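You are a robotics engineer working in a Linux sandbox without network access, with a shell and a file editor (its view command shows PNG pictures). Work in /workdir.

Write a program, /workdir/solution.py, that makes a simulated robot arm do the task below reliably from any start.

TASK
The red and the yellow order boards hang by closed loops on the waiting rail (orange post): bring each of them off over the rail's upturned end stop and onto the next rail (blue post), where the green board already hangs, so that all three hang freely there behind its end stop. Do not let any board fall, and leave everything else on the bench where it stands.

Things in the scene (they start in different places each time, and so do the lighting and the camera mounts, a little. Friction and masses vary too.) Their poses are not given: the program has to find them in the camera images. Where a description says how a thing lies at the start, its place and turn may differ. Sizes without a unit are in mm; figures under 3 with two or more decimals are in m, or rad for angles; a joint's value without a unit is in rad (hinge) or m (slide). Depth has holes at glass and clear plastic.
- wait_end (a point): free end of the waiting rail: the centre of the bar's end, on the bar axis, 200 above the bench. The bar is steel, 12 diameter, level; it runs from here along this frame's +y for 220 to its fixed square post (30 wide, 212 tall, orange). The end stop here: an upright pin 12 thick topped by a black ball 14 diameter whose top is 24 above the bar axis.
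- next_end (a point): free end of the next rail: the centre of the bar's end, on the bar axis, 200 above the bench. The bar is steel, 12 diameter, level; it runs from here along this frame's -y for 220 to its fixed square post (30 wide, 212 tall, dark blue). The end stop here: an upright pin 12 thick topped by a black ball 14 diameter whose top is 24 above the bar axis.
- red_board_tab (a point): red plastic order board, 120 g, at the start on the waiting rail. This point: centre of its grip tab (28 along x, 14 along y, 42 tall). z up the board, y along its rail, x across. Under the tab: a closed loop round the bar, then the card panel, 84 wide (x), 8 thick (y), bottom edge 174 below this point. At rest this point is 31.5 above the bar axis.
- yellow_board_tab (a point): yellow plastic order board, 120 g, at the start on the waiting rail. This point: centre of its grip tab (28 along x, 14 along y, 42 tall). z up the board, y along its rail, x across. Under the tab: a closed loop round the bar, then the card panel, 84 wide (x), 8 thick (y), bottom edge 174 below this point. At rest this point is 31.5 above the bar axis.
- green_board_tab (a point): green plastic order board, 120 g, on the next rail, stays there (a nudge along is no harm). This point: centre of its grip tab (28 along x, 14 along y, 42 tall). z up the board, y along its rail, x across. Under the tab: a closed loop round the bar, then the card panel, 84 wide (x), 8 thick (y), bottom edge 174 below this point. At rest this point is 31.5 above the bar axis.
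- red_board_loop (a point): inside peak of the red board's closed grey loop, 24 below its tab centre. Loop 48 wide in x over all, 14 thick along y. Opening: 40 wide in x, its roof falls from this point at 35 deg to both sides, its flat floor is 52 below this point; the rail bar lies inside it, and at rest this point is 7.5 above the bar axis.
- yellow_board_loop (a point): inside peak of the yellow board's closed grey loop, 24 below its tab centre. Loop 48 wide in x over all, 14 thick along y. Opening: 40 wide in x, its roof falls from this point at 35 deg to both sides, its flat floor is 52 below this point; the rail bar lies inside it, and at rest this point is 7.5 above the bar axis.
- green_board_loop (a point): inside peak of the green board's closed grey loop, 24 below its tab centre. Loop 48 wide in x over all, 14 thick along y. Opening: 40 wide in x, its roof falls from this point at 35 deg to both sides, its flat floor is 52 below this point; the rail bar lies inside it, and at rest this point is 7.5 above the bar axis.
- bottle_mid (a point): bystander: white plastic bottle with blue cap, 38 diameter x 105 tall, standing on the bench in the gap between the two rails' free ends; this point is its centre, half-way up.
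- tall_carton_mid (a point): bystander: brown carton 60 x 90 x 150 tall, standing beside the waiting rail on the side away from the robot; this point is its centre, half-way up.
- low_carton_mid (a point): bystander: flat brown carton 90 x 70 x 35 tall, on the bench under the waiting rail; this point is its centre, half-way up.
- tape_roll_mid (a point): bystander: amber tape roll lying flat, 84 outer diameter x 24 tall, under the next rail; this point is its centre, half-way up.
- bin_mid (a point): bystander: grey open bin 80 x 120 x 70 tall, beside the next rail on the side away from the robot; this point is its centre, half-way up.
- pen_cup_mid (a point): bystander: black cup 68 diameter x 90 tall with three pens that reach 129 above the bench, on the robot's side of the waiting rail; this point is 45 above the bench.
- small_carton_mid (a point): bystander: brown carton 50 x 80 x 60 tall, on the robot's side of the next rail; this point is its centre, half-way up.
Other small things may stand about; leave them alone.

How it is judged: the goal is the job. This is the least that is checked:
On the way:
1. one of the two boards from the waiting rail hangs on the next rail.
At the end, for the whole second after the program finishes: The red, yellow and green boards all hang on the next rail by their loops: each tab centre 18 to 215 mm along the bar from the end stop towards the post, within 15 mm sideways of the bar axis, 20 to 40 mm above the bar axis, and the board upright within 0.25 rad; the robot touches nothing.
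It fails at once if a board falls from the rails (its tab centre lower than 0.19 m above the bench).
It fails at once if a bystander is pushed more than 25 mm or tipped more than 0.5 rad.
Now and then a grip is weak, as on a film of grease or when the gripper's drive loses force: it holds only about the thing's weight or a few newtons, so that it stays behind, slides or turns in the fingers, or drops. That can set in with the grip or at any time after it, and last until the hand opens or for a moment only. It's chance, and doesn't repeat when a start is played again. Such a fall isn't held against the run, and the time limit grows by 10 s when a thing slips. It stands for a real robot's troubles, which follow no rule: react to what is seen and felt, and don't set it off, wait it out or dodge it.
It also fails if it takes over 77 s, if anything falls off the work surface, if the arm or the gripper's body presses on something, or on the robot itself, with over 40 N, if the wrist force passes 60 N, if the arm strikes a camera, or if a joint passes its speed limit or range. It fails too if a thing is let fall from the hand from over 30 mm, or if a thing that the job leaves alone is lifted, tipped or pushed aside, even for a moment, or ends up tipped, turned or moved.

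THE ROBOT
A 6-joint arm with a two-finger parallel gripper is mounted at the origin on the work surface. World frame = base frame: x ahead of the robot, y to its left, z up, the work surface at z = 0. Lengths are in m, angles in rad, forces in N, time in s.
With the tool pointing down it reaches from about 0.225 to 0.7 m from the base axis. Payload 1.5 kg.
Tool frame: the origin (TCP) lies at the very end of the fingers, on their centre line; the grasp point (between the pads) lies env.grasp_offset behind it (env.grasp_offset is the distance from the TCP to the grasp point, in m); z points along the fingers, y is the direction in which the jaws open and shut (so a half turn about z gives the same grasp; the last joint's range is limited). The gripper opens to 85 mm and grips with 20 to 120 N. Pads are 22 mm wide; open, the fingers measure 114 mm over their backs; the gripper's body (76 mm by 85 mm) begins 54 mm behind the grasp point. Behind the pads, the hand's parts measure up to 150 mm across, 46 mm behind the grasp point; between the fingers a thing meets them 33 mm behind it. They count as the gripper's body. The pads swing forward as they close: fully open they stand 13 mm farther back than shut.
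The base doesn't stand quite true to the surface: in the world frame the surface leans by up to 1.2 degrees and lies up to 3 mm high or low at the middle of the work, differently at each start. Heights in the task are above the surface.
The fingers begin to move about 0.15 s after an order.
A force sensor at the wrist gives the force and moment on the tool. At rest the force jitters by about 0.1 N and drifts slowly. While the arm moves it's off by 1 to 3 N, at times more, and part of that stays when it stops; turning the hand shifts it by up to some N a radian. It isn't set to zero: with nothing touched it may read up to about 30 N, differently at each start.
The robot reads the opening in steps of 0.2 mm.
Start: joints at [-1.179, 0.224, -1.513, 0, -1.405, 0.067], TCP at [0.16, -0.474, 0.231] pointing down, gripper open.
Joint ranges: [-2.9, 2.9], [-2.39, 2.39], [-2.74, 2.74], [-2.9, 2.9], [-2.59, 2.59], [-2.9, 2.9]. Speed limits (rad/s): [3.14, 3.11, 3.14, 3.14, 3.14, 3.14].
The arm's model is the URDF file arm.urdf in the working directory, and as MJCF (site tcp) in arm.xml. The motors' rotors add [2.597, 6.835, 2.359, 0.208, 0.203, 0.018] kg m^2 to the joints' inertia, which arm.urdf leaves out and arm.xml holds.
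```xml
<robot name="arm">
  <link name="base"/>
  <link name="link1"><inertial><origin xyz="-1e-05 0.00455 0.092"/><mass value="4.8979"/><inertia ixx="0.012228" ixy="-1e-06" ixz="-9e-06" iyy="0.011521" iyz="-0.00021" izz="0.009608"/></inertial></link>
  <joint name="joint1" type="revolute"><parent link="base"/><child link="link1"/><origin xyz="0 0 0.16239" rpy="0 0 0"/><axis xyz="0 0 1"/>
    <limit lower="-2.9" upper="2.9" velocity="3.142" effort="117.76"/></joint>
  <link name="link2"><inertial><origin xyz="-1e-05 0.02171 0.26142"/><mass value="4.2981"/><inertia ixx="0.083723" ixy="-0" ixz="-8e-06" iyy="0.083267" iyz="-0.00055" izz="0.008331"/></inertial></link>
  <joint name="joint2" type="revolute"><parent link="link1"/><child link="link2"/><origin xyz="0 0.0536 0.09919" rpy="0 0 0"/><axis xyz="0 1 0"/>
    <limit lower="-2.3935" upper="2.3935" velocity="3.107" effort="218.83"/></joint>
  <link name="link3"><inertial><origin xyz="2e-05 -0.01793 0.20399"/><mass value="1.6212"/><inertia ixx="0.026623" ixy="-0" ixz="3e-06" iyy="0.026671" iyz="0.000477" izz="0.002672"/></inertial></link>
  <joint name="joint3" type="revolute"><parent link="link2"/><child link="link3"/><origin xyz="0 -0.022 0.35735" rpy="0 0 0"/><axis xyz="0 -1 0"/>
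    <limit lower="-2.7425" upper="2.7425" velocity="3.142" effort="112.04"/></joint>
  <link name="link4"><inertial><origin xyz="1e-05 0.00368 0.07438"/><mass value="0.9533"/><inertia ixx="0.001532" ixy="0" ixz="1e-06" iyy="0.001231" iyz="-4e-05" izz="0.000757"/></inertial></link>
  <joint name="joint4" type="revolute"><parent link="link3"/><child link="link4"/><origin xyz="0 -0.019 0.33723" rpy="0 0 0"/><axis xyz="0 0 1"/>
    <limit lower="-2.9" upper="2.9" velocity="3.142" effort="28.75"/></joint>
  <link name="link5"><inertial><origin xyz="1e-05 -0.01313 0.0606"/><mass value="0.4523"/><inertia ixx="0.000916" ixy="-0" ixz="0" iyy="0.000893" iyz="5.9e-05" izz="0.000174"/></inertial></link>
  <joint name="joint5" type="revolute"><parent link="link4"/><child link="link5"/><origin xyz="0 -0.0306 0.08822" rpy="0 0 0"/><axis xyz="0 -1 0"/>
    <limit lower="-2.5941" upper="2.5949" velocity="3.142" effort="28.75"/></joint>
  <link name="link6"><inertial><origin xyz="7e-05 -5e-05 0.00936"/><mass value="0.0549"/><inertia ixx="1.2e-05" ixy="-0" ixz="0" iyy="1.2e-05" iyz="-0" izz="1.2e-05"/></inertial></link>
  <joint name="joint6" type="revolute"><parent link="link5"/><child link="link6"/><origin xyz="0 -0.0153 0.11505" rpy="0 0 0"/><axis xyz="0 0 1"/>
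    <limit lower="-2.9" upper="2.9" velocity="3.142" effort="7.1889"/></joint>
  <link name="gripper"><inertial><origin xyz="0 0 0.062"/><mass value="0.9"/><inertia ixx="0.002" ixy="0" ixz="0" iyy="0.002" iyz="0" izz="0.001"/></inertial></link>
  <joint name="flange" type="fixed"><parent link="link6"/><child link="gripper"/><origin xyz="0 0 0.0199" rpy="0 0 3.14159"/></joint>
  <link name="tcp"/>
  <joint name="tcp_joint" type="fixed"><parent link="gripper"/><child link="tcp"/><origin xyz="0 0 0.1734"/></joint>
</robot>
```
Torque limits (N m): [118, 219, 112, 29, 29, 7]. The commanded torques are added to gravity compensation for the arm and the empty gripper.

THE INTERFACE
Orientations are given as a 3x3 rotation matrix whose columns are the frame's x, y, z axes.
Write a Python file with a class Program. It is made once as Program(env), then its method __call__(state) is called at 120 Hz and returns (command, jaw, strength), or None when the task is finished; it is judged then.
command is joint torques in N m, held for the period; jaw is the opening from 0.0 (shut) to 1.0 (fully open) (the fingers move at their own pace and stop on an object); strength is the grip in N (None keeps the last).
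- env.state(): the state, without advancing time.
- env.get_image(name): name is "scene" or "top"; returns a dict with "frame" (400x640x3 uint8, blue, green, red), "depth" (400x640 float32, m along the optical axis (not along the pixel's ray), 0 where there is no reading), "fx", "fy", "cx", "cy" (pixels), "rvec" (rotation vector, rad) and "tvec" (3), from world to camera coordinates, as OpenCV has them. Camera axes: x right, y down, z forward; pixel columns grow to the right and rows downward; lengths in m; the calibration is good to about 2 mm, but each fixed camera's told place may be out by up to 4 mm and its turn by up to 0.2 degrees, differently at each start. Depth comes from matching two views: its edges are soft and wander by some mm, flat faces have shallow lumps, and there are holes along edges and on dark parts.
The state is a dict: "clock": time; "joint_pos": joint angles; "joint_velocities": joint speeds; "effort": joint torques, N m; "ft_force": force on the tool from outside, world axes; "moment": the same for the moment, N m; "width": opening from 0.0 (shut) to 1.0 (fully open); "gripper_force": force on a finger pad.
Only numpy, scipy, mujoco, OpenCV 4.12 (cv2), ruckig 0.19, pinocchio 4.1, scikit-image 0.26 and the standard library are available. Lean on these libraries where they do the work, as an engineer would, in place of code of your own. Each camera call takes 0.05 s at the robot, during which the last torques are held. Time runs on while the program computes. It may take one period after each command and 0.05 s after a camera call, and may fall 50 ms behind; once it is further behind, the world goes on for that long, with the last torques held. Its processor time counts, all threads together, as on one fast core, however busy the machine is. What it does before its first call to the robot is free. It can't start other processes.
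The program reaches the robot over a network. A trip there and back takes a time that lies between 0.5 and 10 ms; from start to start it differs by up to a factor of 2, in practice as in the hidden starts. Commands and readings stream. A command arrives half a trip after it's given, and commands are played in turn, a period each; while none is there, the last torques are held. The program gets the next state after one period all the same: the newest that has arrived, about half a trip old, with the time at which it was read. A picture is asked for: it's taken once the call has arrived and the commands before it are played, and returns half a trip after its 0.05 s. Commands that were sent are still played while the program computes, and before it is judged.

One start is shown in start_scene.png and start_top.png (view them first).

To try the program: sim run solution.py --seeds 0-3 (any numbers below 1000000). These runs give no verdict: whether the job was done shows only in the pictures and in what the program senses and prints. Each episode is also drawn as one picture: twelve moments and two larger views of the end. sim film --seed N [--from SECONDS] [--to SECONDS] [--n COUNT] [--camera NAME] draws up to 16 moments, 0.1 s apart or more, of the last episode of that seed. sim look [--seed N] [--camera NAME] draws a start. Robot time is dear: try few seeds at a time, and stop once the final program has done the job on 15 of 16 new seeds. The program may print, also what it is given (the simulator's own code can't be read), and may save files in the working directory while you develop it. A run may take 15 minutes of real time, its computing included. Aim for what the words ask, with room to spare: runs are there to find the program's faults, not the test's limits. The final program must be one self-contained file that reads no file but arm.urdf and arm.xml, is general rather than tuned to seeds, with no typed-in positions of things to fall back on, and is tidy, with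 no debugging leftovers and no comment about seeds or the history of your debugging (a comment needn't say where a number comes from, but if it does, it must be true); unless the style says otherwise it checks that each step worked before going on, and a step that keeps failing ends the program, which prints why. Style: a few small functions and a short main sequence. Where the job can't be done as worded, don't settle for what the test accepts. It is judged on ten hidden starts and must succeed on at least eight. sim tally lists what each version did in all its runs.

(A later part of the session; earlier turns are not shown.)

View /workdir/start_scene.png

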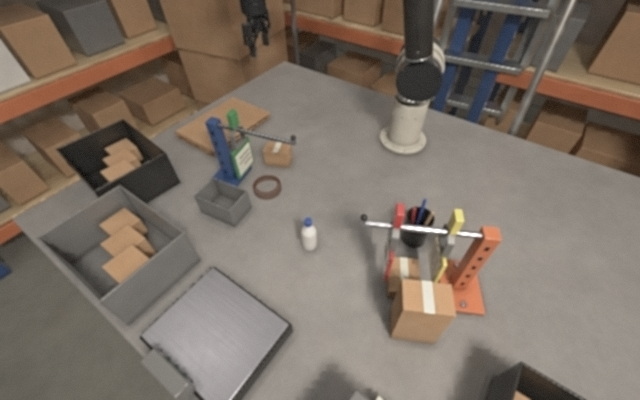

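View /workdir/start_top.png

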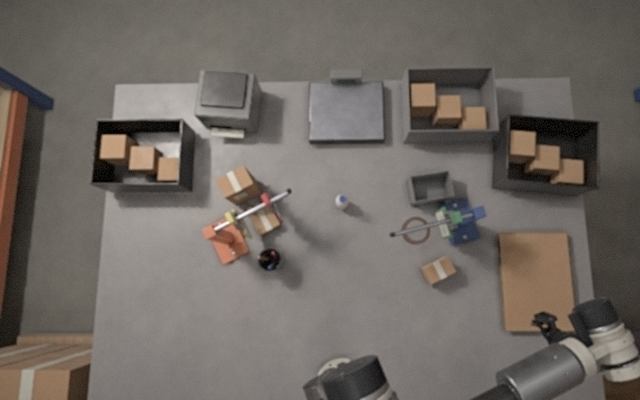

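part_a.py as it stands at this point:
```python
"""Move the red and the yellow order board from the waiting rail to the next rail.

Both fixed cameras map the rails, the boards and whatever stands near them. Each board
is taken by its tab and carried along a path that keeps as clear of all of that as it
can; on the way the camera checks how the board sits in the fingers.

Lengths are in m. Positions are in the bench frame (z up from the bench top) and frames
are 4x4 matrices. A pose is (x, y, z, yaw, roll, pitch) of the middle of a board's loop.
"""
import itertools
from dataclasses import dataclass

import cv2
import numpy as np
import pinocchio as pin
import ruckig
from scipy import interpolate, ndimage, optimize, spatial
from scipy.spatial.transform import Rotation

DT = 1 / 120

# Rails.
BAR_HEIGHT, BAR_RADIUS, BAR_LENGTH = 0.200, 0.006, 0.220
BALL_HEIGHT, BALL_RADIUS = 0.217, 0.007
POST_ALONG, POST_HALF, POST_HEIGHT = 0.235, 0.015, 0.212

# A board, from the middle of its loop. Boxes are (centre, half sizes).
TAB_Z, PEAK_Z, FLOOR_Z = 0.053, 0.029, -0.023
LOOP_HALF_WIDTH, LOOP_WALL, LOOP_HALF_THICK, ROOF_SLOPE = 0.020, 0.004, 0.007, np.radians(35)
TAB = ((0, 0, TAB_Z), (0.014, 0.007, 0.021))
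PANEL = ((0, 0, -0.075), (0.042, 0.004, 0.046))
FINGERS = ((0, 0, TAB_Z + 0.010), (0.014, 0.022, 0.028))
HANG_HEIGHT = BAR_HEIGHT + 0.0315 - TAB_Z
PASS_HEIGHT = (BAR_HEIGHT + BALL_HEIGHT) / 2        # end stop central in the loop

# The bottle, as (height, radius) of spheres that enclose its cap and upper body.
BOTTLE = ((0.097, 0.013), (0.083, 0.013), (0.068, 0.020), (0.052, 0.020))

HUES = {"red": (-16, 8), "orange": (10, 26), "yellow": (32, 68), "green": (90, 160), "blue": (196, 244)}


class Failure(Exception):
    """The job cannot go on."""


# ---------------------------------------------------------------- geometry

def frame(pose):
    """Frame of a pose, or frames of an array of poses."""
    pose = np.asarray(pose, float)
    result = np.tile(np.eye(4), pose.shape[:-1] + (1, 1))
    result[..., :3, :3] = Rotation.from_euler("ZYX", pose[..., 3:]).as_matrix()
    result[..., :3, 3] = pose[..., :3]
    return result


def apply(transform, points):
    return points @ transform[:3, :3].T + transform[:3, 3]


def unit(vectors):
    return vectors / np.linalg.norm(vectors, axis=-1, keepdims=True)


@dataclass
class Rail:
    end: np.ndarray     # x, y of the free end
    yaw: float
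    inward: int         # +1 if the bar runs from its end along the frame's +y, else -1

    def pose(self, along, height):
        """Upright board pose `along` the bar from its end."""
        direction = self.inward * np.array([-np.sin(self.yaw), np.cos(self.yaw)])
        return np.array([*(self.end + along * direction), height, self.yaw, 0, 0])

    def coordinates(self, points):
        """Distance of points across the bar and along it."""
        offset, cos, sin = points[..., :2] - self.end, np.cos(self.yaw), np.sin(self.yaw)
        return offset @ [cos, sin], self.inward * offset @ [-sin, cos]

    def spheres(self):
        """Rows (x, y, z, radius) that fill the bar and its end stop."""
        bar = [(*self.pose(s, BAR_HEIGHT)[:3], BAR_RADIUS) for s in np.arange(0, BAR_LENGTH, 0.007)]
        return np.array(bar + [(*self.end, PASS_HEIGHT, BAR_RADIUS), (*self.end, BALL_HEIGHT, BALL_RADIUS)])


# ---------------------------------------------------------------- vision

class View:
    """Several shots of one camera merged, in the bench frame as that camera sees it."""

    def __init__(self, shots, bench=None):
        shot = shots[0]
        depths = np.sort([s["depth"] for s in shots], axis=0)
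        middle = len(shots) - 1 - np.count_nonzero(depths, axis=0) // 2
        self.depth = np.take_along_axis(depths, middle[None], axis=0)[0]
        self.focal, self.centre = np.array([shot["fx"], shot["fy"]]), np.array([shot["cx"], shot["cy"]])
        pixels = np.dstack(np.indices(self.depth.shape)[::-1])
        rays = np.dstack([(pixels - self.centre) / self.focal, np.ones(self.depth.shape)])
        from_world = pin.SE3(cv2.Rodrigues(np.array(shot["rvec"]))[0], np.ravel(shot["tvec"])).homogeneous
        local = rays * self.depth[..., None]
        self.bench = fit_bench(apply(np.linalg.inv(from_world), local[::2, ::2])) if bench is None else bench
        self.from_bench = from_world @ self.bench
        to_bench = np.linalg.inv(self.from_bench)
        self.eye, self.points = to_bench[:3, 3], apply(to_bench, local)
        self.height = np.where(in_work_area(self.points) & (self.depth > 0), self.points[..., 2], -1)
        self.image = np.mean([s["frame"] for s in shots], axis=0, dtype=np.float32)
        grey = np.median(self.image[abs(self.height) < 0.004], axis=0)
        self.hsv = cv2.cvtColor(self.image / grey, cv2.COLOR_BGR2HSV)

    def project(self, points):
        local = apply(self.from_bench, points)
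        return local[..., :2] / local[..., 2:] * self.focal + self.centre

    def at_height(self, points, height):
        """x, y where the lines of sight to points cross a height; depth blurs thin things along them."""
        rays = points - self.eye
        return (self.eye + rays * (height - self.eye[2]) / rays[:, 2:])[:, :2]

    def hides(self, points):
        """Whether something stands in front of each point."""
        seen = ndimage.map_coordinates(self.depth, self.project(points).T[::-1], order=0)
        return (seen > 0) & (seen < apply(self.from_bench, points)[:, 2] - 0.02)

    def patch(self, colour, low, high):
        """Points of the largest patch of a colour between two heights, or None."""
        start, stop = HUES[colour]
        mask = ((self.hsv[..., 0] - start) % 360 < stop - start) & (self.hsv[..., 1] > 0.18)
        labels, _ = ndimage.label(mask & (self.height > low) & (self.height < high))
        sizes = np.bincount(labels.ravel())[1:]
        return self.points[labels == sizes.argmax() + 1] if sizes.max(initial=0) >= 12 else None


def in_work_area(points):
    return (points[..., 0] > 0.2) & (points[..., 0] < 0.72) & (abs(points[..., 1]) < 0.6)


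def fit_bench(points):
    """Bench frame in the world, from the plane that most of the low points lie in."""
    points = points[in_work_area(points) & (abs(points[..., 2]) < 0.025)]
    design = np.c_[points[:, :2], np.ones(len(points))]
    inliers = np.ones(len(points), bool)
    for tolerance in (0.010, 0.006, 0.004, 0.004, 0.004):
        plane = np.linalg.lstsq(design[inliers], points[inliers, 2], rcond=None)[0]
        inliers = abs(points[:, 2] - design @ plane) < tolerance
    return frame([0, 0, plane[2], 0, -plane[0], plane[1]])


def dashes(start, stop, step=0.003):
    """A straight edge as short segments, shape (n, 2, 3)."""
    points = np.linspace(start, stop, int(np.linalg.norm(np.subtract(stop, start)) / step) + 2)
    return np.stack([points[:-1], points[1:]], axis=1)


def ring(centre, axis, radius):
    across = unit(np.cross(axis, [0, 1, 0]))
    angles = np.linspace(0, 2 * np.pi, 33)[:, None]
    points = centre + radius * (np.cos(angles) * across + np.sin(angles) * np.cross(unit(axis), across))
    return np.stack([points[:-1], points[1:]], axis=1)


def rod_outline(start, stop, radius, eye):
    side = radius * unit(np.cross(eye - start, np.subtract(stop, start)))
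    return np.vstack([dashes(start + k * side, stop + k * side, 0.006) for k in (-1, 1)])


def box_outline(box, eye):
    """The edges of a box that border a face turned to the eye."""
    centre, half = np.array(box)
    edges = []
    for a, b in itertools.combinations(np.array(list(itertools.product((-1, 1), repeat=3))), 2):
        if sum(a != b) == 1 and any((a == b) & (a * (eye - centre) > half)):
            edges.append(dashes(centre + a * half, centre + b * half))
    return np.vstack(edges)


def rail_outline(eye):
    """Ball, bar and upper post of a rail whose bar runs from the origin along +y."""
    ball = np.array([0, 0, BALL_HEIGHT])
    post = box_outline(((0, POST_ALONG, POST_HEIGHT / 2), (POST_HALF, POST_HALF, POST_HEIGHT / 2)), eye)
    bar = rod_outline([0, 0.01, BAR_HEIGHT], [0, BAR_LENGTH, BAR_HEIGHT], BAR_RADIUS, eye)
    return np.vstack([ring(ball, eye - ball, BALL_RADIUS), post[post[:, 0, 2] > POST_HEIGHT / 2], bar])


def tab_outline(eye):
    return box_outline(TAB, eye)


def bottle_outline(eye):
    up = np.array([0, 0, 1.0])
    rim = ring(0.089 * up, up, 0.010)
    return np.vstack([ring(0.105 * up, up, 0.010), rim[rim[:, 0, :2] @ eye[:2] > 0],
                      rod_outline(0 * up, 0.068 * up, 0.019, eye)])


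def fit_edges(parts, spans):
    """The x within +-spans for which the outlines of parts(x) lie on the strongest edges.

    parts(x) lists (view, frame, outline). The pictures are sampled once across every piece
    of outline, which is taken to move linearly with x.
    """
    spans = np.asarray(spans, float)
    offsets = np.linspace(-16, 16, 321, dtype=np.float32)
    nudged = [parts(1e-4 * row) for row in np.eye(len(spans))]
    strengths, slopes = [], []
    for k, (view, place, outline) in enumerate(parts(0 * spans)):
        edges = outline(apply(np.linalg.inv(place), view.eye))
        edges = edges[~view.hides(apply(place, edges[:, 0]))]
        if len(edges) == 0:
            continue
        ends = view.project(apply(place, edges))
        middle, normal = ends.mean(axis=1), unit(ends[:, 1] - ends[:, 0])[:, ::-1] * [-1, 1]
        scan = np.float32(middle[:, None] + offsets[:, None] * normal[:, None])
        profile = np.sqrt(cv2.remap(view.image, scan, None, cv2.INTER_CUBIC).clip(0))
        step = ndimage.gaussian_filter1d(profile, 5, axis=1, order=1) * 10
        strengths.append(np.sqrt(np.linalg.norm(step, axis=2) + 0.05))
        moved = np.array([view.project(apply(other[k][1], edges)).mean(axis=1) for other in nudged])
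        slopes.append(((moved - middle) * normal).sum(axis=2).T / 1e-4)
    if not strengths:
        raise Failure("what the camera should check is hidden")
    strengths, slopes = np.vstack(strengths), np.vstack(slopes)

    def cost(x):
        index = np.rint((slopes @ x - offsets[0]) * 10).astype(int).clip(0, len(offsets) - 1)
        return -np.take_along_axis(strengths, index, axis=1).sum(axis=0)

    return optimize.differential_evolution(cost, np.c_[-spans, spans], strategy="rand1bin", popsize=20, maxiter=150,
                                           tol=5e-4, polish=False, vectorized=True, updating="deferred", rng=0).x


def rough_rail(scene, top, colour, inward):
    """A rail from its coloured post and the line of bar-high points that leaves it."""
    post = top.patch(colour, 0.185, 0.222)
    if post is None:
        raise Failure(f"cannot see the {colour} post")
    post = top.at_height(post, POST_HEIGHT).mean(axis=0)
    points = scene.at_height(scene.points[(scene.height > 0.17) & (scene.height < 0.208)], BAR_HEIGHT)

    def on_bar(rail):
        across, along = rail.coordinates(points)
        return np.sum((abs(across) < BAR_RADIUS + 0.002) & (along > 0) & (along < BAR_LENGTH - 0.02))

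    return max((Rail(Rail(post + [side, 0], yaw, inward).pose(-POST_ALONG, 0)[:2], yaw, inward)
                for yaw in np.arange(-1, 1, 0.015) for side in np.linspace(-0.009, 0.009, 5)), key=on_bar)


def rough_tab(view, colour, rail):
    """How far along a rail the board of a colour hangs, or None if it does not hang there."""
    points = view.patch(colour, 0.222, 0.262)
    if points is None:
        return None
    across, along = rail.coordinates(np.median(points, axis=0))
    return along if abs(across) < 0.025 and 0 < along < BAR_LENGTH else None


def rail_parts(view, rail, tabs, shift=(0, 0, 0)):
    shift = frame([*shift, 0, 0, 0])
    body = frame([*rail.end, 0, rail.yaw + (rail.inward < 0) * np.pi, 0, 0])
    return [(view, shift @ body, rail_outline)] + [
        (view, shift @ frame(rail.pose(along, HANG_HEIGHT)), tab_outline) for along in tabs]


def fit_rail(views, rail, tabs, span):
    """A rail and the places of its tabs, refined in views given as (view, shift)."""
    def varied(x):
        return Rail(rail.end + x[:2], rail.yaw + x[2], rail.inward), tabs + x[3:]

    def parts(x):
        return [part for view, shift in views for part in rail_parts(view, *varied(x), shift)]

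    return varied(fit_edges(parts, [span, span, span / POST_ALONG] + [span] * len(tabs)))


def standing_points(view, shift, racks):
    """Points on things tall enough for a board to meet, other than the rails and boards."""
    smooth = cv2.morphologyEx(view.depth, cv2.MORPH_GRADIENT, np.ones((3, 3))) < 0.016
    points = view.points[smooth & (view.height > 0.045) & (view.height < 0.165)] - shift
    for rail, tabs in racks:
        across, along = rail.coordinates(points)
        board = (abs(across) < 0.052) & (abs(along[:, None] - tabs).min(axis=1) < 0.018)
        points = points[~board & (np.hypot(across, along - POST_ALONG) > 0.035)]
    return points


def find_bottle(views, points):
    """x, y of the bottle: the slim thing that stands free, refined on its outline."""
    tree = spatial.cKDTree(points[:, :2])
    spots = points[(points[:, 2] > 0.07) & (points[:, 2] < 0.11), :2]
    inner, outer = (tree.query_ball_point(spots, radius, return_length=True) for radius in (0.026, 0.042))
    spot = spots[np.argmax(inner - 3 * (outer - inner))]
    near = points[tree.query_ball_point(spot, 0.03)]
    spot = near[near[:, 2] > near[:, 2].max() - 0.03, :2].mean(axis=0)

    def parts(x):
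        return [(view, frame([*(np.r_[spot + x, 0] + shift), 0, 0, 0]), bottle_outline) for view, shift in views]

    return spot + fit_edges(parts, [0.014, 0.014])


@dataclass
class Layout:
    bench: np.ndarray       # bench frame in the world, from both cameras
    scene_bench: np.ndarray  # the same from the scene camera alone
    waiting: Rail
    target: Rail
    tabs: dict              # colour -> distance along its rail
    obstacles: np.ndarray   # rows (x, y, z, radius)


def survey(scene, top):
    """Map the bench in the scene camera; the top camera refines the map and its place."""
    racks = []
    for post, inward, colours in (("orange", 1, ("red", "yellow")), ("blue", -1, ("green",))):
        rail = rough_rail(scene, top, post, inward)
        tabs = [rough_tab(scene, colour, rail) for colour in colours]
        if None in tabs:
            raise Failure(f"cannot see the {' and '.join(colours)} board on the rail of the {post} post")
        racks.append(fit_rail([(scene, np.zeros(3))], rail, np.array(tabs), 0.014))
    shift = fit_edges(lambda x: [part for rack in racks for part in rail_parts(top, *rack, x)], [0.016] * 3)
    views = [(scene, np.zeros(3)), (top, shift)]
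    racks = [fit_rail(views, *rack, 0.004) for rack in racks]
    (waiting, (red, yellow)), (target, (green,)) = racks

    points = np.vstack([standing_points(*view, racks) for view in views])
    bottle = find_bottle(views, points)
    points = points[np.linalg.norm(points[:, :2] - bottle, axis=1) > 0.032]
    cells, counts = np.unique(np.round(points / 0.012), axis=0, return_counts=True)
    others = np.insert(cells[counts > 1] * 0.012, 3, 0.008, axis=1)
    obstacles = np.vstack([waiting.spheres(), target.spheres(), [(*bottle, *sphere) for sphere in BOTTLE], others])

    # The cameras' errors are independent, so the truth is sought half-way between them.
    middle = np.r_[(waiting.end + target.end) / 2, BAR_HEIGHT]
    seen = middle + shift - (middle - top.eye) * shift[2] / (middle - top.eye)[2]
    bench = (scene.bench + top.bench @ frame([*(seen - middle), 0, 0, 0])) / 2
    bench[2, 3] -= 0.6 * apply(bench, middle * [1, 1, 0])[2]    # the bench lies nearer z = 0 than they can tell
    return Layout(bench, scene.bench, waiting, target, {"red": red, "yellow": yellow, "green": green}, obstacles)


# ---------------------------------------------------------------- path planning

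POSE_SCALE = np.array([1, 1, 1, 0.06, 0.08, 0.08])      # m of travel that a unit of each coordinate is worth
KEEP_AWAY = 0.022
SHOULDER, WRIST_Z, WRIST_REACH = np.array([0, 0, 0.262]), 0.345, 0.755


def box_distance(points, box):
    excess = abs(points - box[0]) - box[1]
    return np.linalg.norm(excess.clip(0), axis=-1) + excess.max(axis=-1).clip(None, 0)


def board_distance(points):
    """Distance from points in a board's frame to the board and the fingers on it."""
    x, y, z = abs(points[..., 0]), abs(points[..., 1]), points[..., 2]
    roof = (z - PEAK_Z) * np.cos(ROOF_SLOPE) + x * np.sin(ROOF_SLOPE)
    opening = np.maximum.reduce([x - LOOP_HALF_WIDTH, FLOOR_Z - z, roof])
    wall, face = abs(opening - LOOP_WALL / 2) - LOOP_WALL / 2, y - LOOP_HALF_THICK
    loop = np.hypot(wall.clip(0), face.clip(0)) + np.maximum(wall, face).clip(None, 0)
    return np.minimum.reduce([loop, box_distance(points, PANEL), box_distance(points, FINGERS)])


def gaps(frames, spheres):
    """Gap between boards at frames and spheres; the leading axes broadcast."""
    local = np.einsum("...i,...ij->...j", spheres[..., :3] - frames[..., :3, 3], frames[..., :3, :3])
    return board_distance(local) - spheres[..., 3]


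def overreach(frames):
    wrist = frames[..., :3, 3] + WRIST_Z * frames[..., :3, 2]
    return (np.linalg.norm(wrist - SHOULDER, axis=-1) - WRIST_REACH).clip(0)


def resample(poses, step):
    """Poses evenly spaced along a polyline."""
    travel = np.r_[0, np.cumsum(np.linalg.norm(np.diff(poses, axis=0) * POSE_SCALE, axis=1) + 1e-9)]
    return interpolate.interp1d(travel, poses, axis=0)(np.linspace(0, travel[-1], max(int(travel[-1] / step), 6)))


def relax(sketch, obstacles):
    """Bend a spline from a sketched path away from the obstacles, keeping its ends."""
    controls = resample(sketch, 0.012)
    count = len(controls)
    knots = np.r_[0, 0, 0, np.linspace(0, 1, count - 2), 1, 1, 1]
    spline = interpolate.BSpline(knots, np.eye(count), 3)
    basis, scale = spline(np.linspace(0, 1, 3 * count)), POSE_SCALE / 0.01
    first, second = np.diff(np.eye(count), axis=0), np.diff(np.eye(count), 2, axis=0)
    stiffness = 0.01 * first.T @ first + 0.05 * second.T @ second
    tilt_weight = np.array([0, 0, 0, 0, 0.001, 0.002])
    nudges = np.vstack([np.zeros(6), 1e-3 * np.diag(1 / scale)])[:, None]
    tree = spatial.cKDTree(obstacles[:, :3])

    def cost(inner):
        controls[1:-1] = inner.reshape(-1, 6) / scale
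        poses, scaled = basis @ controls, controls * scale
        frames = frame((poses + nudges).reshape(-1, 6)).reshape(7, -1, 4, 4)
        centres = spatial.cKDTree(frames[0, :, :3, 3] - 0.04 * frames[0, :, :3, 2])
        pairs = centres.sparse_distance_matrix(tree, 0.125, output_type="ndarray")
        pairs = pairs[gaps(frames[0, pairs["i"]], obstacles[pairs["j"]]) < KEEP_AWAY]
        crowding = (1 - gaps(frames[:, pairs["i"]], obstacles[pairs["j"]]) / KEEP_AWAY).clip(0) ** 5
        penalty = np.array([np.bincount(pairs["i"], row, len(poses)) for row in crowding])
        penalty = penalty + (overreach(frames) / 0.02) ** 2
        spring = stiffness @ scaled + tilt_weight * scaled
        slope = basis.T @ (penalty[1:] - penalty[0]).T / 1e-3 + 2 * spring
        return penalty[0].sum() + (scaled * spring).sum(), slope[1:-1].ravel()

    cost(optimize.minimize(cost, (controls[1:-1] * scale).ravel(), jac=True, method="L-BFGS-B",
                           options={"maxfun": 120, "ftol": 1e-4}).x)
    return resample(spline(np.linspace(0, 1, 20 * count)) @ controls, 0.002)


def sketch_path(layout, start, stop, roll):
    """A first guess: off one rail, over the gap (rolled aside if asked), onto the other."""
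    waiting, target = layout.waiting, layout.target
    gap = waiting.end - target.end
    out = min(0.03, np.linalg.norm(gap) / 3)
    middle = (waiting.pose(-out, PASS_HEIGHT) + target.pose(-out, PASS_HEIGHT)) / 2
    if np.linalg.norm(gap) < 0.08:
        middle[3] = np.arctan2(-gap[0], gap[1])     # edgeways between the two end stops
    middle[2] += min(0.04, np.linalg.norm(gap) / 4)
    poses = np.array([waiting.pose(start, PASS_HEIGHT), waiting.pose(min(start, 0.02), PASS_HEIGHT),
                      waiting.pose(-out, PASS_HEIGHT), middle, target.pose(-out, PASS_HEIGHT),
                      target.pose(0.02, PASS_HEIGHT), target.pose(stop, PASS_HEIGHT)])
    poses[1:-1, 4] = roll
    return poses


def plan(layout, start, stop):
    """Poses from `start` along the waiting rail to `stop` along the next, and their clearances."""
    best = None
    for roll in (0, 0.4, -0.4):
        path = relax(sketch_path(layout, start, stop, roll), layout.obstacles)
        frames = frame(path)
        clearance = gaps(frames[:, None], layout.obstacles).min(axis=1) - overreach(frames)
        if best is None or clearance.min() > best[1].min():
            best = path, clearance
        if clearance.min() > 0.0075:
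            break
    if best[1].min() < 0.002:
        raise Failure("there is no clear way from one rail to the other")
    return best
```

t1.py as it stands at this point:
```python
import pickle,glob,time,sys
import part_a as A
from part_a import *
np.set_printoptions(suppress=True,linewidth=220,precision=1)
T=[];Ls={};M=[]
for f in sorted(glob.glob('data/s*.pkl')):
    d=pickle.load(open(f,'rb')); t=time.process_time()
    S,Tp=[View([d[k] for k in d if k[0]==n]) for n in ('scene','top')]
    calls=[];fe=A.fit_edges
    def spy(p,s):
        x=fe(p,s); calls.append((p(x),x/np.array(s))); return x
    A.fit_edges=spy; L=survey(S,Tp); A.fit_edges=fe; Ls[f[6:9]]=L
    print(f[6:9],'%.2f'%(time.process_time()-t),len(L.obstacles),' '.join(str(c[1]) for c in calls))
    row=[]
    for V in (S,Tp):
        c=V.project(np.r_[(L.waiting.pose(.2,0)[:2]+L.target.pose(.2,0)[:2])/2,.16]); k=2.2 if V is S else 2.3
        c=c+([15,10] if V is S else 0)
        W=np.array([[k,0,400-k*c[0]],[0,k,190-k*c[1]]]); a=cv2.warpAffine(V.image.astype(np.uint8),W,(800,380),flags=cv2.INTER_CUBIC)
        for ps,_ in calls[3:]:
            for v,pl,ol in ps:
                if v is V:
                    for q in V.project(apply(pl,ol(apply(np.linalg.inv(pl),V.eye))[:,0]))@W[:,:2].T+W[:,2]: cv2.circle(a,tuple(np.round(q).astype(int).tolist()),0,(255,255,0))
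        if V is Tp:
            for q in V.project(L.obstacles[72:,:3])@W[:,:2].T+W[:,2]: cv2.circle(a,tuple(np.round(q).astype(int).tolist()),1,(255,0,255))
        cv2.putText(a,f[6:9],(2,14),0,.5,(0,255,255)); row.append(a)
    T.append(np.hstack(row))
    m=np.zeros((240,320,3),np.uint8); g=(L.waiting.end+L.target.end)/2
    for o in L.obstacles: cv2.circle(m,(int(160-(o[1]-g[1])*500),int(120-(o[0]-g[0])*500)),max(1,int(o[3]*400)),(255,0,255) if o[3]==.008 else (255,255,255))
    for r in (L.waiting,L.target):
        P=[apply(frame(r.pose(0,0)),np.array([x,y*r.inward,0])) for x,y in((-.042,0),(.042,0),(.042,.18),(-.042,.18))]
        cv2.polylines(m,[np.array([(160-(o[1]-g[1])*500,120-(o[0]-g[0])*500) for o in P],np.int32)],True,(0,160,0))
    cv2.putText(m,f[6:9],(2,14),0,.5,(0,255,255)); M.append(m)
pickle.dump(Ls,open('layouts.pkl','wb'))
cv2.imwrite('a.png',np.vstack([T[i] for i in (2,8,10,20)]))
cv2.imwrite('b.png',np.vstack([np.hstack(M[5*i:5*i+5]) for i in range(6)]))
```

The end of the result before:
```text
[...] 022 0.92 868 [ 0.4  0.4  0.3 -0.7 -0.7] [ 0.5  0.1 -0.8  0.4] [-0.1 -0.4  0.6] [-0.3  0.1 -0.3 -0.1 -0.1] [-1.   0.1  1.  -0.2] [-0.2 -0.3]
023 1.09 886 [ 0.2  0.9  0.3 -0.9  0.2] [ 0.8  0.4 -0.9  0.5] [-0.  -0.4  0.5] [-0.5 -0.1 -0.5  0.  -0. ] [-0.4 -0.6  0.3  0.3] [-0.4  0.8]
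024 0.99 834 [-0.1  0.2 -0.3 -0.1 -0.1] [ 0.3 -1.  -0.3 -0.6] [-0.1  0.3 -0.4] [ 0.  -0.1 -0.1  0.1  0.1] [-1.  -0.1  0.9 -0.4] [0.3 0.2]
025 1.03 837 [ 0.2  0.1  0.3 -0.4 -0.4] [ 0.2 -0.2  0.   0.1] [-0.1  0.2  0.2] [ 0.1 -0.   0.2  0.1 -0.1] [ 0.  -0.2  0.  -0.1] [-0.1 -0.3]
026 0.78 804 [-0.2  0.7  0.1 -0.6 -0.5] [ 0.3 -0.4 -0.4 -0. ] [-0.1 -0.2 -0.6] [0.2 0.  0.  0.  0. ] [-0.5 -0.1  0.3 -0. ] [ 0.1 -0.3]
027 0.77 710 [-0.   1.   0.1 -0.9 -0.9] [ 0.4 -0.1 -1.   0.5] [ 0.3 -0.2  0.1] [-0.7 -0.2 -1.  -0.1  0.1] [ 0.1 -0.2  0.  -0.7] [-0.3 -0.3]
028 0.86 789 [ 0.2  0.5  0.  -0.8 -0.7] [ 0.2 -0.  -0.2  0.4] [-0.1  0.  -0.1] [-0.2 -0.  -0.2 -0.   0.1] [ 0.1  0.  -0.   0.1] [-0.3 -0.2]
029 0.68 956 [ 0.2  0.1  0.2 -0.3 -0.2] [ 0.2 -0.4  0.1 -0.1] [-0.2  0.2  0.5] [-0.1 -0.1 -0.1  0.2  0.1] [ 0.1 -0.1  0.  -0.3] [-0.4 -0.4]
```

```bash
cd /workdir; sed -i 's/(2,8,10,20)/(1,2,10,11)/' t1.py; OMP_NUM_THREADS=1 OPENBLAS_NUM_THREADS=1 python t1.py >/dev/null
```

View /workdir/a.png

View /workdir/b.png

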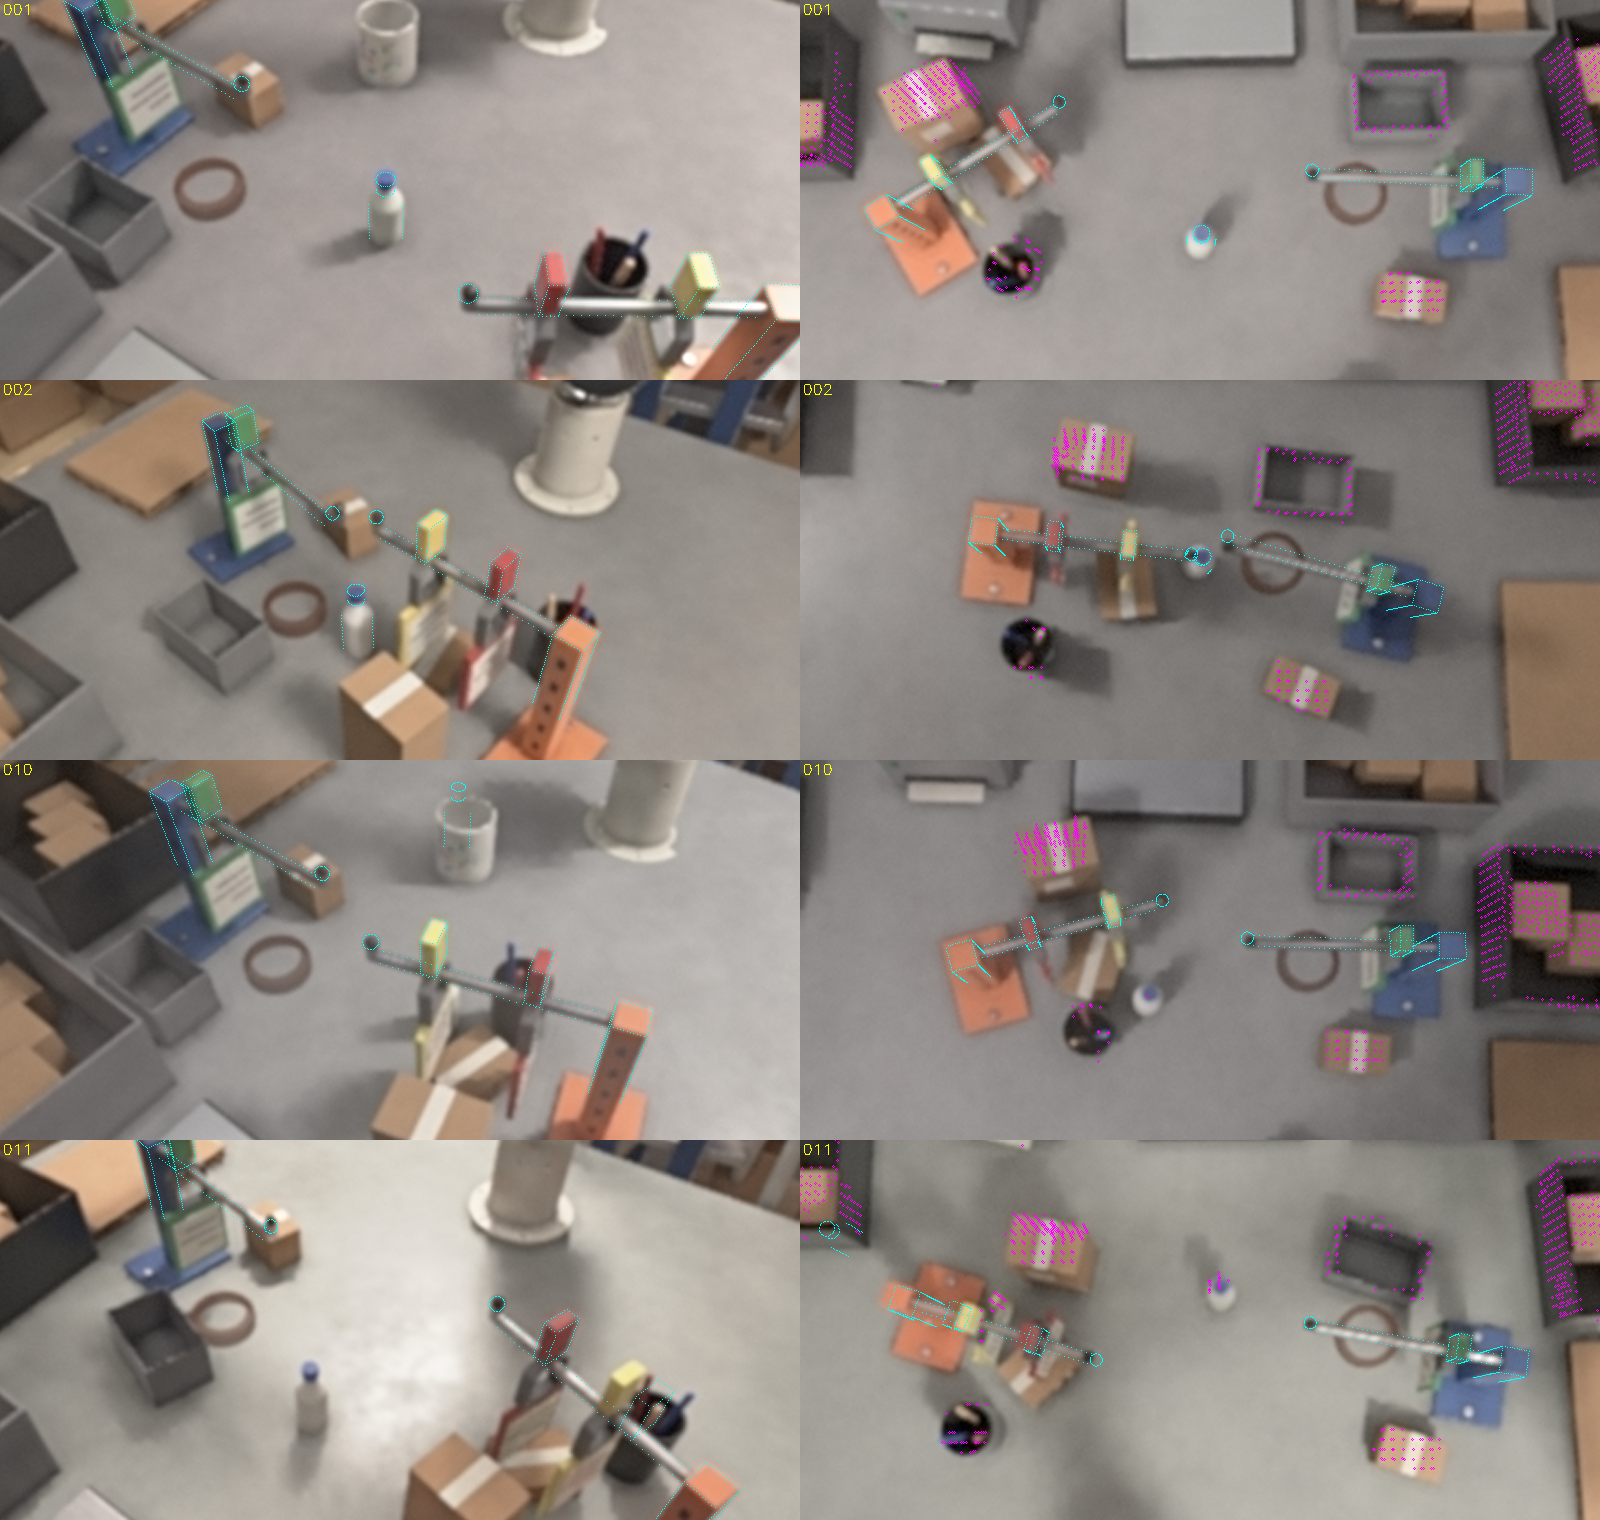

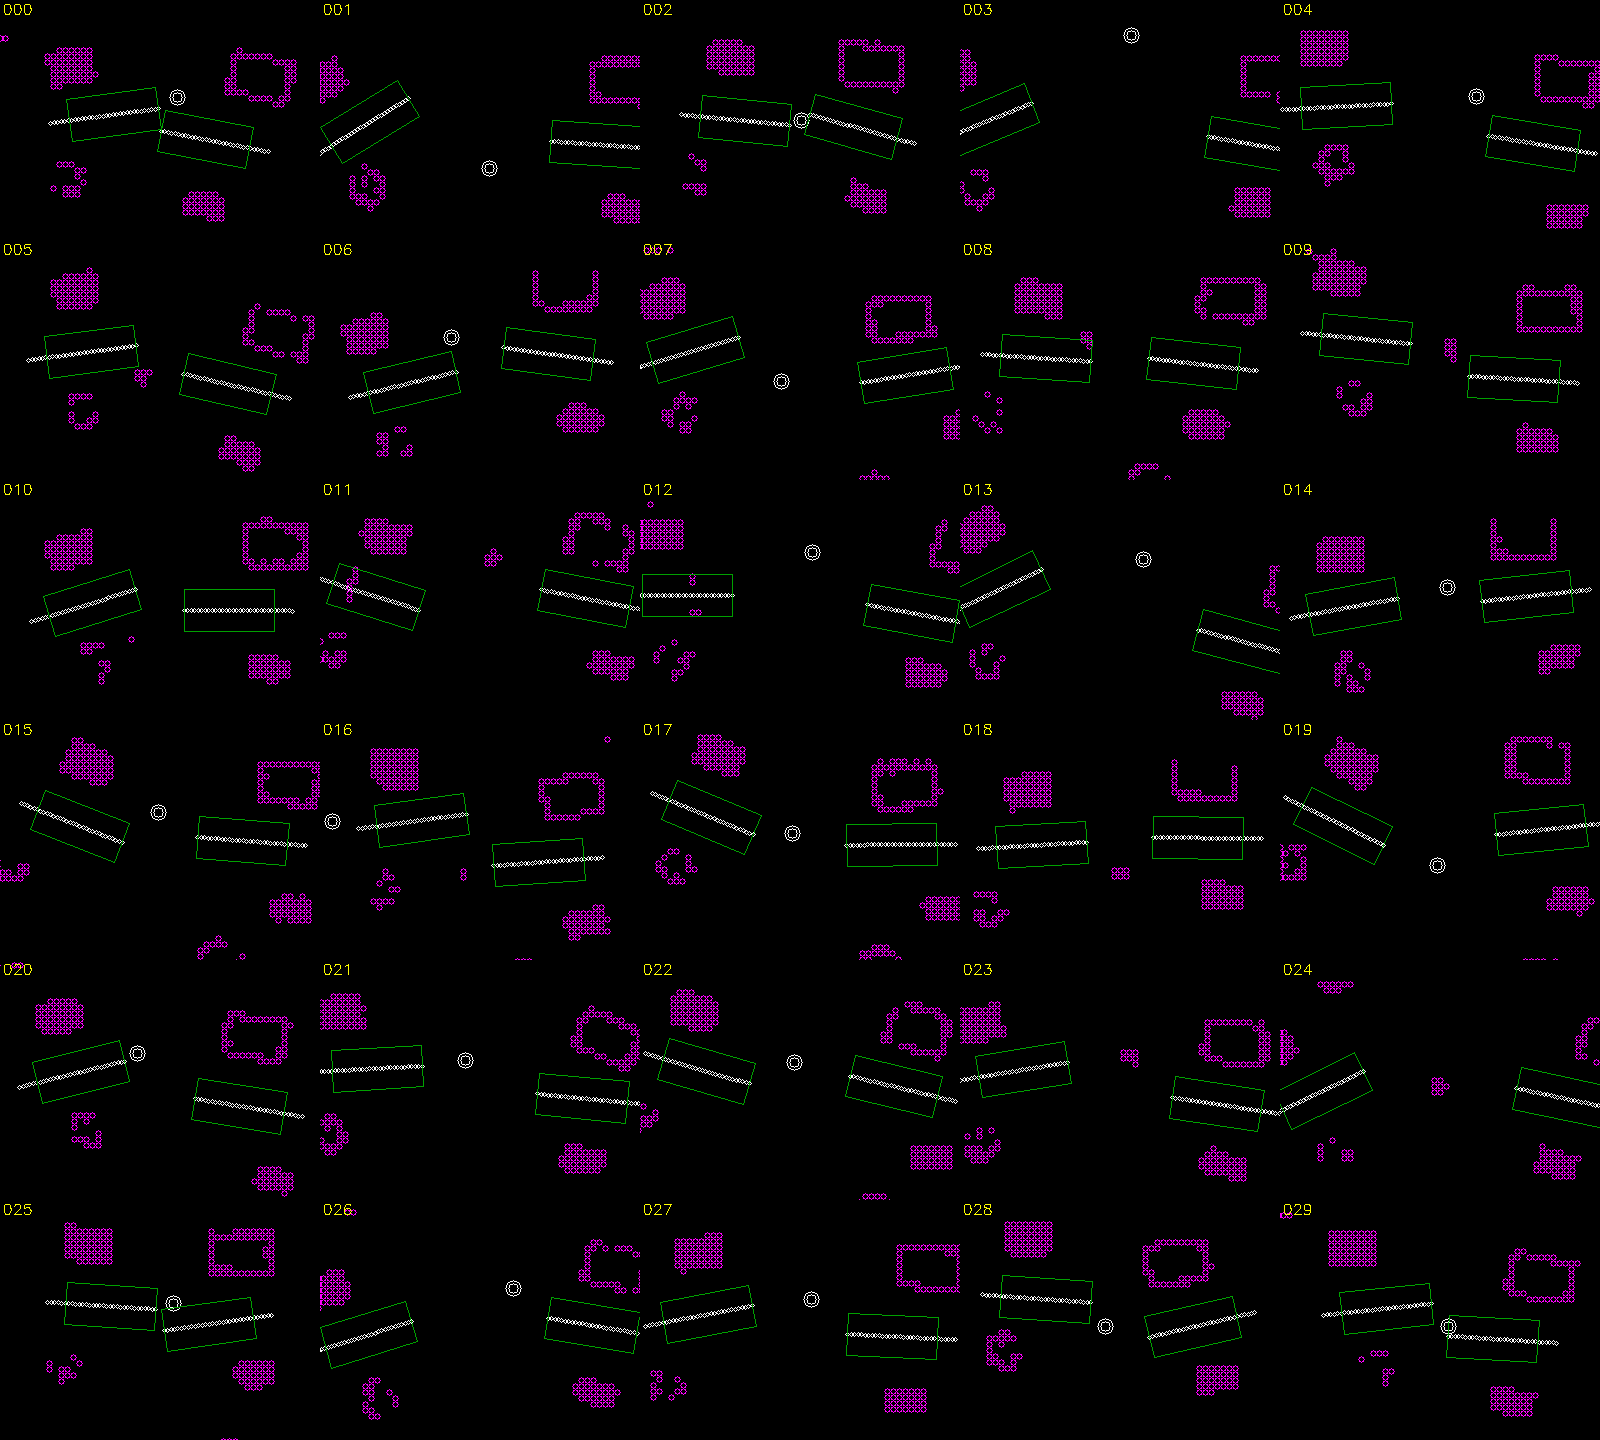

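```bash
cd /workdir; python - <<'E'
t=open('part_a.py').read()
a=t.index('def rough_rail'); b=t.index('def rail_parts')
t=t[:a]+'''def spot_tab(view, colour):
    """Rough x, y of a hanging board's tab, or None if there is none of that colour."""
    points = view.patch(colour, 0.215, 0.262)
    return None if points is None else view.at_height(points, 0.236).mean(axis=0)


def rough_rail(scene, top, colour, inward, tabs):
    """A rail from its coloured post, its tabs and the line of bar-high points between them."""
    post = top.patch(colour, 0.197, 0.225)
    if post is None:
        raise Failure(f"cannot see the {colour} post")
    post = top.at_height(post, POST_HEIGHT).mean(axis=0)
    bar = scene.at_height(scene.points[(scene.height > 0.15) & (scene.height < 0.205)], BAR_HEIGHT)
    bar = bar[spatial.distance.cdist(bar, [*tabs, post]).min(axis=1) > 0.04]

    def support(rail):
        across, along = rail.coordinates(bar)
        on_bar = across[(along > 0.015) & (along < BAR_LENGTH)]
        return np.exp(-(on_bar / 0.008) ** 2).sum() + 100 * np.exp(-(rail.coordinates(tabs)[0] / 0.008) ** 2).sum()

    return max((Rail(Rail(post + [side, 0], yaw, inward).pose(-POST_ALONG, 0)[:2], yaw, inward)
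                for yaw in np.arange(-1, 1, 0.012) for side in np.linspace(-0.012, 0.012, 9)), key=support)


'''+t[b:]
a=t.index('def fit_rail'); b=t.index('def standing_points')
t=t[:a]+'''def fit_rail(views, rail, tabs, sideways, lengthways):
    """A rail and the places of its tabs along it, refined in views given as (view, shift)."""
    def varied(x):
        end = apply(frame(rail.pose(x[2], 0)), np.array([x[0], 0, 0]))[:2]
        return Rail(end, rail.yaw + rail.inward * (x[0] - x[1]) / POST_ALONG, rail.inward), tabs - x[2] + x[3:]

    def parts(x):
        return [part for view, shift in views for part in rail_parts(view, *varied(x), shift)]

    return varied(fit_edges(parts, [sideways, sideways, lengthways] + [0.006] * len(tabs)))


'''+t[b:]
t=t.replace('''        rail = rough_rail(scene, top, post, inward)
        tabs = [rough_tab(scene, colour, rail) for colour in colours]
        if None in tabs:
            raise Failure(f"cannot see the {' and '.join(colours)} board on the rail of the {post} post")
        racks.append(fit_rail([(scene, np.zeros(3))], rail, np.array(tabs), 0.014))
''','''        tabs = [spot_tab(scene, colour) for colour in colours]
        if any(tab is None for tab in tabs):
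            raise Failure(f"cannot see the {' and '.join(colours)} board")
        rail = rough_rail(scene, top, post, inward, np.array(tabs))
        racks.append(fit_rail([(scene, np.zeros(3))], rail, rail.coordinates(np.array(tabs))[1], 0.01, 0.018))
''').replace("fit_rail(views, *rack, 0.004)","fit_rail(views, *rack, 0.004, 0.004)")
a=t.index('def find_bottle'); b=t.index('@dataclass\nclass Layout')
t=t[:a]+'''def find_bottle(views, racks):
    """x, y of the bottle: the blue cap with the brightest surround, refined on its outline."""
    caps = []
    for view, shift in views:
        labels, count = ndimage.label(view.coloured("blue", 0.06, 0.115))
        for label in range(1, count + 1):
            rows, columns = np.nonzero(labels == label)
            spot = view.at_height(view.points[rows, columns], 0.1).mean(axis=0) - shift[:2]
            if len(rows) >= 8 and all(rail.coordinates(spot)[1] < 0.1 for rail, _ in racks):
                body = view.project(ring(np.r_[spot, 0.06] + shift, [0, 0, 1.0], 0.014)[:, 0])
                caps.append((np.median(ndimage.map_coordinates(view.hsv[..., 2], body.T[::-1], order=0)), *spot))
    if not caps:
        raise Failure("cannot see the bottle")
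    spot = np.array(max(caps)[1:])

    def parts(x):
        return [(view, frame([*(np.r_[spot + x, 0] + shift), 0, 0, 0]), bottle_outline) for view, shift in views]

    return spot + fit_edges(parts, [0.008, 0.008])


'''+t[b:]
t=t.replace("find_bottle(views, points)","find_bottle(views, racks)")
t=t.replace('''    def patch(self, colour, low, high):
        """Points of the largest patch of a colour between two heights, or None."""
        start, stop = HUES[colour]
        mask = ((self.hsv[..., 0] - start) % 360 < stop - start) & (self.hsv[..., 1] > 0.18)
        labels, _ = ndimage.label(mask & (self.height > low) & (self.height < high))
''','''    def coloured(self, colour, low, high):
        """Mask of what has a colour and lies between two heights."""
        start, stop = HUES[colour]
        hued = ((self.hsv[..., 0] - start) % 360 < stop - start) & (self.hsv[..., 1] > 0.18)
        return hued & (self.height > low) & (self.height < high)

    def patch(self, colour, low, high):
        """Points of the largest patch of a colour between two heights, or None."""
        labels, _ = ndimage.label(self.coloured(colour, low, high))
''')
open('part_a.py','w').write(t)
E
export OMP_NUM_THREADS=1 OPENBLAS_NUM_THREADS=1; sed -i 's/x\/np.array(s)/x*1e3/' t1.py; python t1.py
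```

```text
000 0.73 867 [-2.4  1.5  4.8 -0.  -1.7] [ 3.4 -2.2  3.7  0.8] [5.2 1.2 0.2] [ 0.3  0.4  0.  -0.   0.4] [-0.6  0.4  0.8  0.4] [-1.5  1.2]
001 0.71 975 [ 1.9 -7.9  1.   0.3  3.1] [ 7.5 -5.2  2.9  0.7] [-8.7  4.2 12.3] [-0.2  0.5 -0.5 -0.4  0.8] [-1.9 -0.8  2.4 -0.1] [-2.5  0.7]
002 0.60 822 [-0.7 -1.   9.3 -2.6 -1.5] [10.  -4.6 -0.1  0.7] [ 5.3 -1.1  6.1] [-0.1  0.3 -0.4  0.3 -0. ] [ 2.  -1.3  3.4  2.8] [-2.8 -2.2]
003 0.65 902 [-0.9 -0.8 13.4  0.   0.1] [ 8.  -5.4  4.2  0.7] [ 2.4 -2.   0.1] [ 2.9 -0.3 -0.  -0.4 -0.8] [-1.1 -1.5  1.2 -1.4] [-1.2 -1.2]
004 0.75 861 [-10.    8.4   7.7   1.1  -1.5] [ 4.3 -2.2  1.6  0.7] [-3.6 -1.9 -4.1] [-4.   0.4  0.6 -0.1  0.6] [-0.2  0.   0.8 -1.3] [-1.4 -0.8]
005 0.65 718 [-2.3  1.8  3.3 -1.  -0.9] [ 4.5 -4.9  5.4  3.1] [0.  0.8 1.4] [ 0.5  0.8 -0.2 -0.   0.5] [-2.9 -0.6  0.9 -0.6] [-0.5  0.4]
006 0.65 843 [ 0.9 -5.5  6.7  0.1 -0.9] [-0.8 -3.3  4.4  4. ] [ -2.9  -1.7 -13.2] [-0.4  0.1  0.3 -0.1 -0.2] [ 0.8  0.2 -0.1 -0.1] [1.4 0.6]
007 0.63 1020 [ 3.4  0.3 11.  -0.3 -0.7] [1.8 0.2 3.9 1.3] [ 3.9 -1.7 -7.6] [-0.9 -0.2  0.4 -0.8 -0.1] [-0.4  0.8  0.2  0.1] [-1.7 -2.2]
008 0.70 866 [-6.5  1.   5.8 -1.6 -4.6] [-0.9 -6.3 -1.8  6. ] [-6.4 -2.7  6.8] [ 1.1 -0.   0.4 -0.1 -0.1] [0.1 0.1 0.6 0.9] [-2.5 -0.7]
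009 0.81 955 [-8.4  9.9  9.4 -5.9  1.2] [ 6.4 -4.2  1.9 -0.1] [ 5.8 15.1 15.8] [-1.  -0.   0.4 -2.2  4.2] [-1.7 -0.4  0.7  4.1] [-2.4 -0.5]
010 0.65 901 [-4.5  2.7  4.8 -1.  -0.4] [ 3.  -3.1 -1.1  0.7] [-4.3 -3.   8. ] [0.8 0.2 0.  0.1 0.1] [-0.7  0.3  1.3  0.4] [1. 1.]
011 0.65 859 [-0.5  1.3  6.9 -0.6  0.1] [ 9.9 -4.3  1.   1.6] [-6. -1.  3.] [ 1.2  0.3 -0.3  1.4  0.2] [-2.8  0.1 -0.2  0.7] [-0.6 -0.1]
012 0.67 758 [ 1.3  0.2  5.5  0.6 -1. ] [-1.4  1.   5.5 -0.1] [-3.3  0.8 -2.3] [-0.7  0.5  0.1 -0.4  0.1] [ 0.1 -0.1  0.6 -1.3] [-0.8  0.4]
013 0.68 943 [ 1.2  0.2  8.3 -0.   0.4] [ 9.6 -5.1  1.1 -0.1] [ 0.8 -2.2  1.3] [-1.3  0.7 -0.2 -0.2 -0.2] [-4.  -0.   2.7  2. ] [ 0.1 -0.7]
014 0.64 967 [ 1.1  1.6  2.8  0.8 -1.8] [ 4.5 -1.7  1.1  0.8] [-5.4 -0.7  6.6] [-0.2  0.5 -0.1 -0.5  0.4] [-1.2  0.7  0.6  0.1] [-2.4 -0.3]
015 0.69 872 [-0.9 -0.7  0.3 -0.8  0.1] [ 6.2 -8.6  6.   4.3] [ 3.6  3.6 -4.7] [ 0.2 -1.1 -0.4 -0.3 -0.6] [-2.   0.7  0.9 -0.6] [0.4 0.1]
016 0.65 888 [ 2.  -4.3 16.   0.6 -1.9] [-4.1 -7.9 -6.8  6. ] [ -1.   -6.2 -11.1] [-1.   2.5  0.2 -0.1  0.5] [ 1.2 -0.5  2.3 -0.8] [-0.2  0.4]
017 0.67 931 [-2.9  0.8  0.8  0.9 -0.8] [ 9.9  1.9 -3.1 -0.6] [-16.   -0.9   9.6] [0.  0.  0.2 0.3 0.4] [ 0.1  0.7 -1.2  1.6] [-0.4  0.2]
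018 0.64 956 [-1.6 -8.2  4.3 -0.2 -1.1] [ 3.5 -4.7 -2.7  0.9] [-5.1 -2.9 14.9] [-0.2 -0.1 -0.1 -0.1  0.3] [-0.8  0.5 -0.4  1.7] [-3.5  0.3]
019 0.66 932 [ 0.8 -1.3  4.2 -0.6 -0.3] [-5.1 10.  11.8  3.1] [ 7.6  3.8 -8.2] [ 0.4  0.2 -0.   0.1  0.1] [ 2.8 -0.8  0.7  0.6] [ 0.6 -0.2]
020 0.69 845 [-3.3 -0.6  7.4 -0.4  0.1] [ 2.6 -8.1 -6.5  4.8] [-5.7 -3.5  8.4] [ 0.1 -0.7  0.4  0.2  0.1] [-0.7  0.9  0.7  0.1] [-2.  -1.3]
021 0.70 1167 [ 2.5 -1.1  1.4 -0.6 -0.3] [-7.9  6.   9.9 -2.3] [0.9 3.  7. ] [ 0.3  0.8 -0.  -0.1 -0.3] [ 4.  -3.2  4.   0.7] [-0.3 -0.7]
022 0.60 849 [-0.3  1.2  8.3  0.1 -0.3] [ 4.  -4.6 -1.6  5.7] [-0.  -5.6  4.2] [-1.2  0.1 -0.1 -0.7 -0.1] [-3.7  1.   0.9 -0.8] [-1.6 -2.8]
023 0.64 895 [ 3.8 -1.  12.1  0.7 -1. ] [ 7.9 -5.8 -6.6  0.3] [-0.2 -6.2  6.5] [-2.1  0.  -0.2  0.   0.1] [-0.8  0.1  2.4  3.6] [-1.5 -0.6]
024 0.66 845 [ 1.2 -1.7  6.   0.3  0.5] [ 6.9 -5.1 13.2  3.7] [-2.   4.  -4.9] [-0.6  0.5 -0.1  0.2  0.2] [-3.5  0.2  1.7 -0.3] [-2.4 -2.3]
025 0.64 829 [ 0.9 -0.7  1.7 -1.3  0.9] [ 4.  -4.3  2.1  2.4] [-1.7  3.2  0.6] [ 0.  -0.5 -0.1 -0.2 -0.5] [-0.   0.2  0.7  0.2] [-0.8 -0.6]
026 0.70 818 [-8.5 -5.2 11.7  1.2  2.1] [ 3.4 -4.8  5.9  3.6] [ -2.6  -2.8 -12.6] [ 1.1  1.  -0.5  0.1 -0.4] [-1.1 -0.4  0.8  0.9] [ 2.4 -1.1]
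027 0.78 733 [ 9.8  4.7 14.2  5.8 -5.9] [ 3.9 -6.3  1.4  5.9] [ 6.3 -5.7 -5.6] [-0.3 -0.2  0.5  0.8 -0.1] [-0.1 -0.1  0.3  0.2] [-1.4 -0.9]
028 0.61 789 [-1.9  0.   5.9 -1.9 -0.8] [ 5.  -7.8 -1.   3.8] [-1.5  0.5 -0.9] [-0.4 -0.6 -0.2 -0.5 -0.3] [0.  0.3 0.5 0.9] [-2.4 -1.3]
029 0.60 959 [-3.2  1.8  0.2 -0.9 -0.8] [ 3.9 -2.8  6.4  3.5] [-3.1  3.6  7.3] [-0.1 -0.4 -0.5 -0.6  0.3] [-0.4  0.8  0.3 -0.3] [-3.1 -2.4]
```

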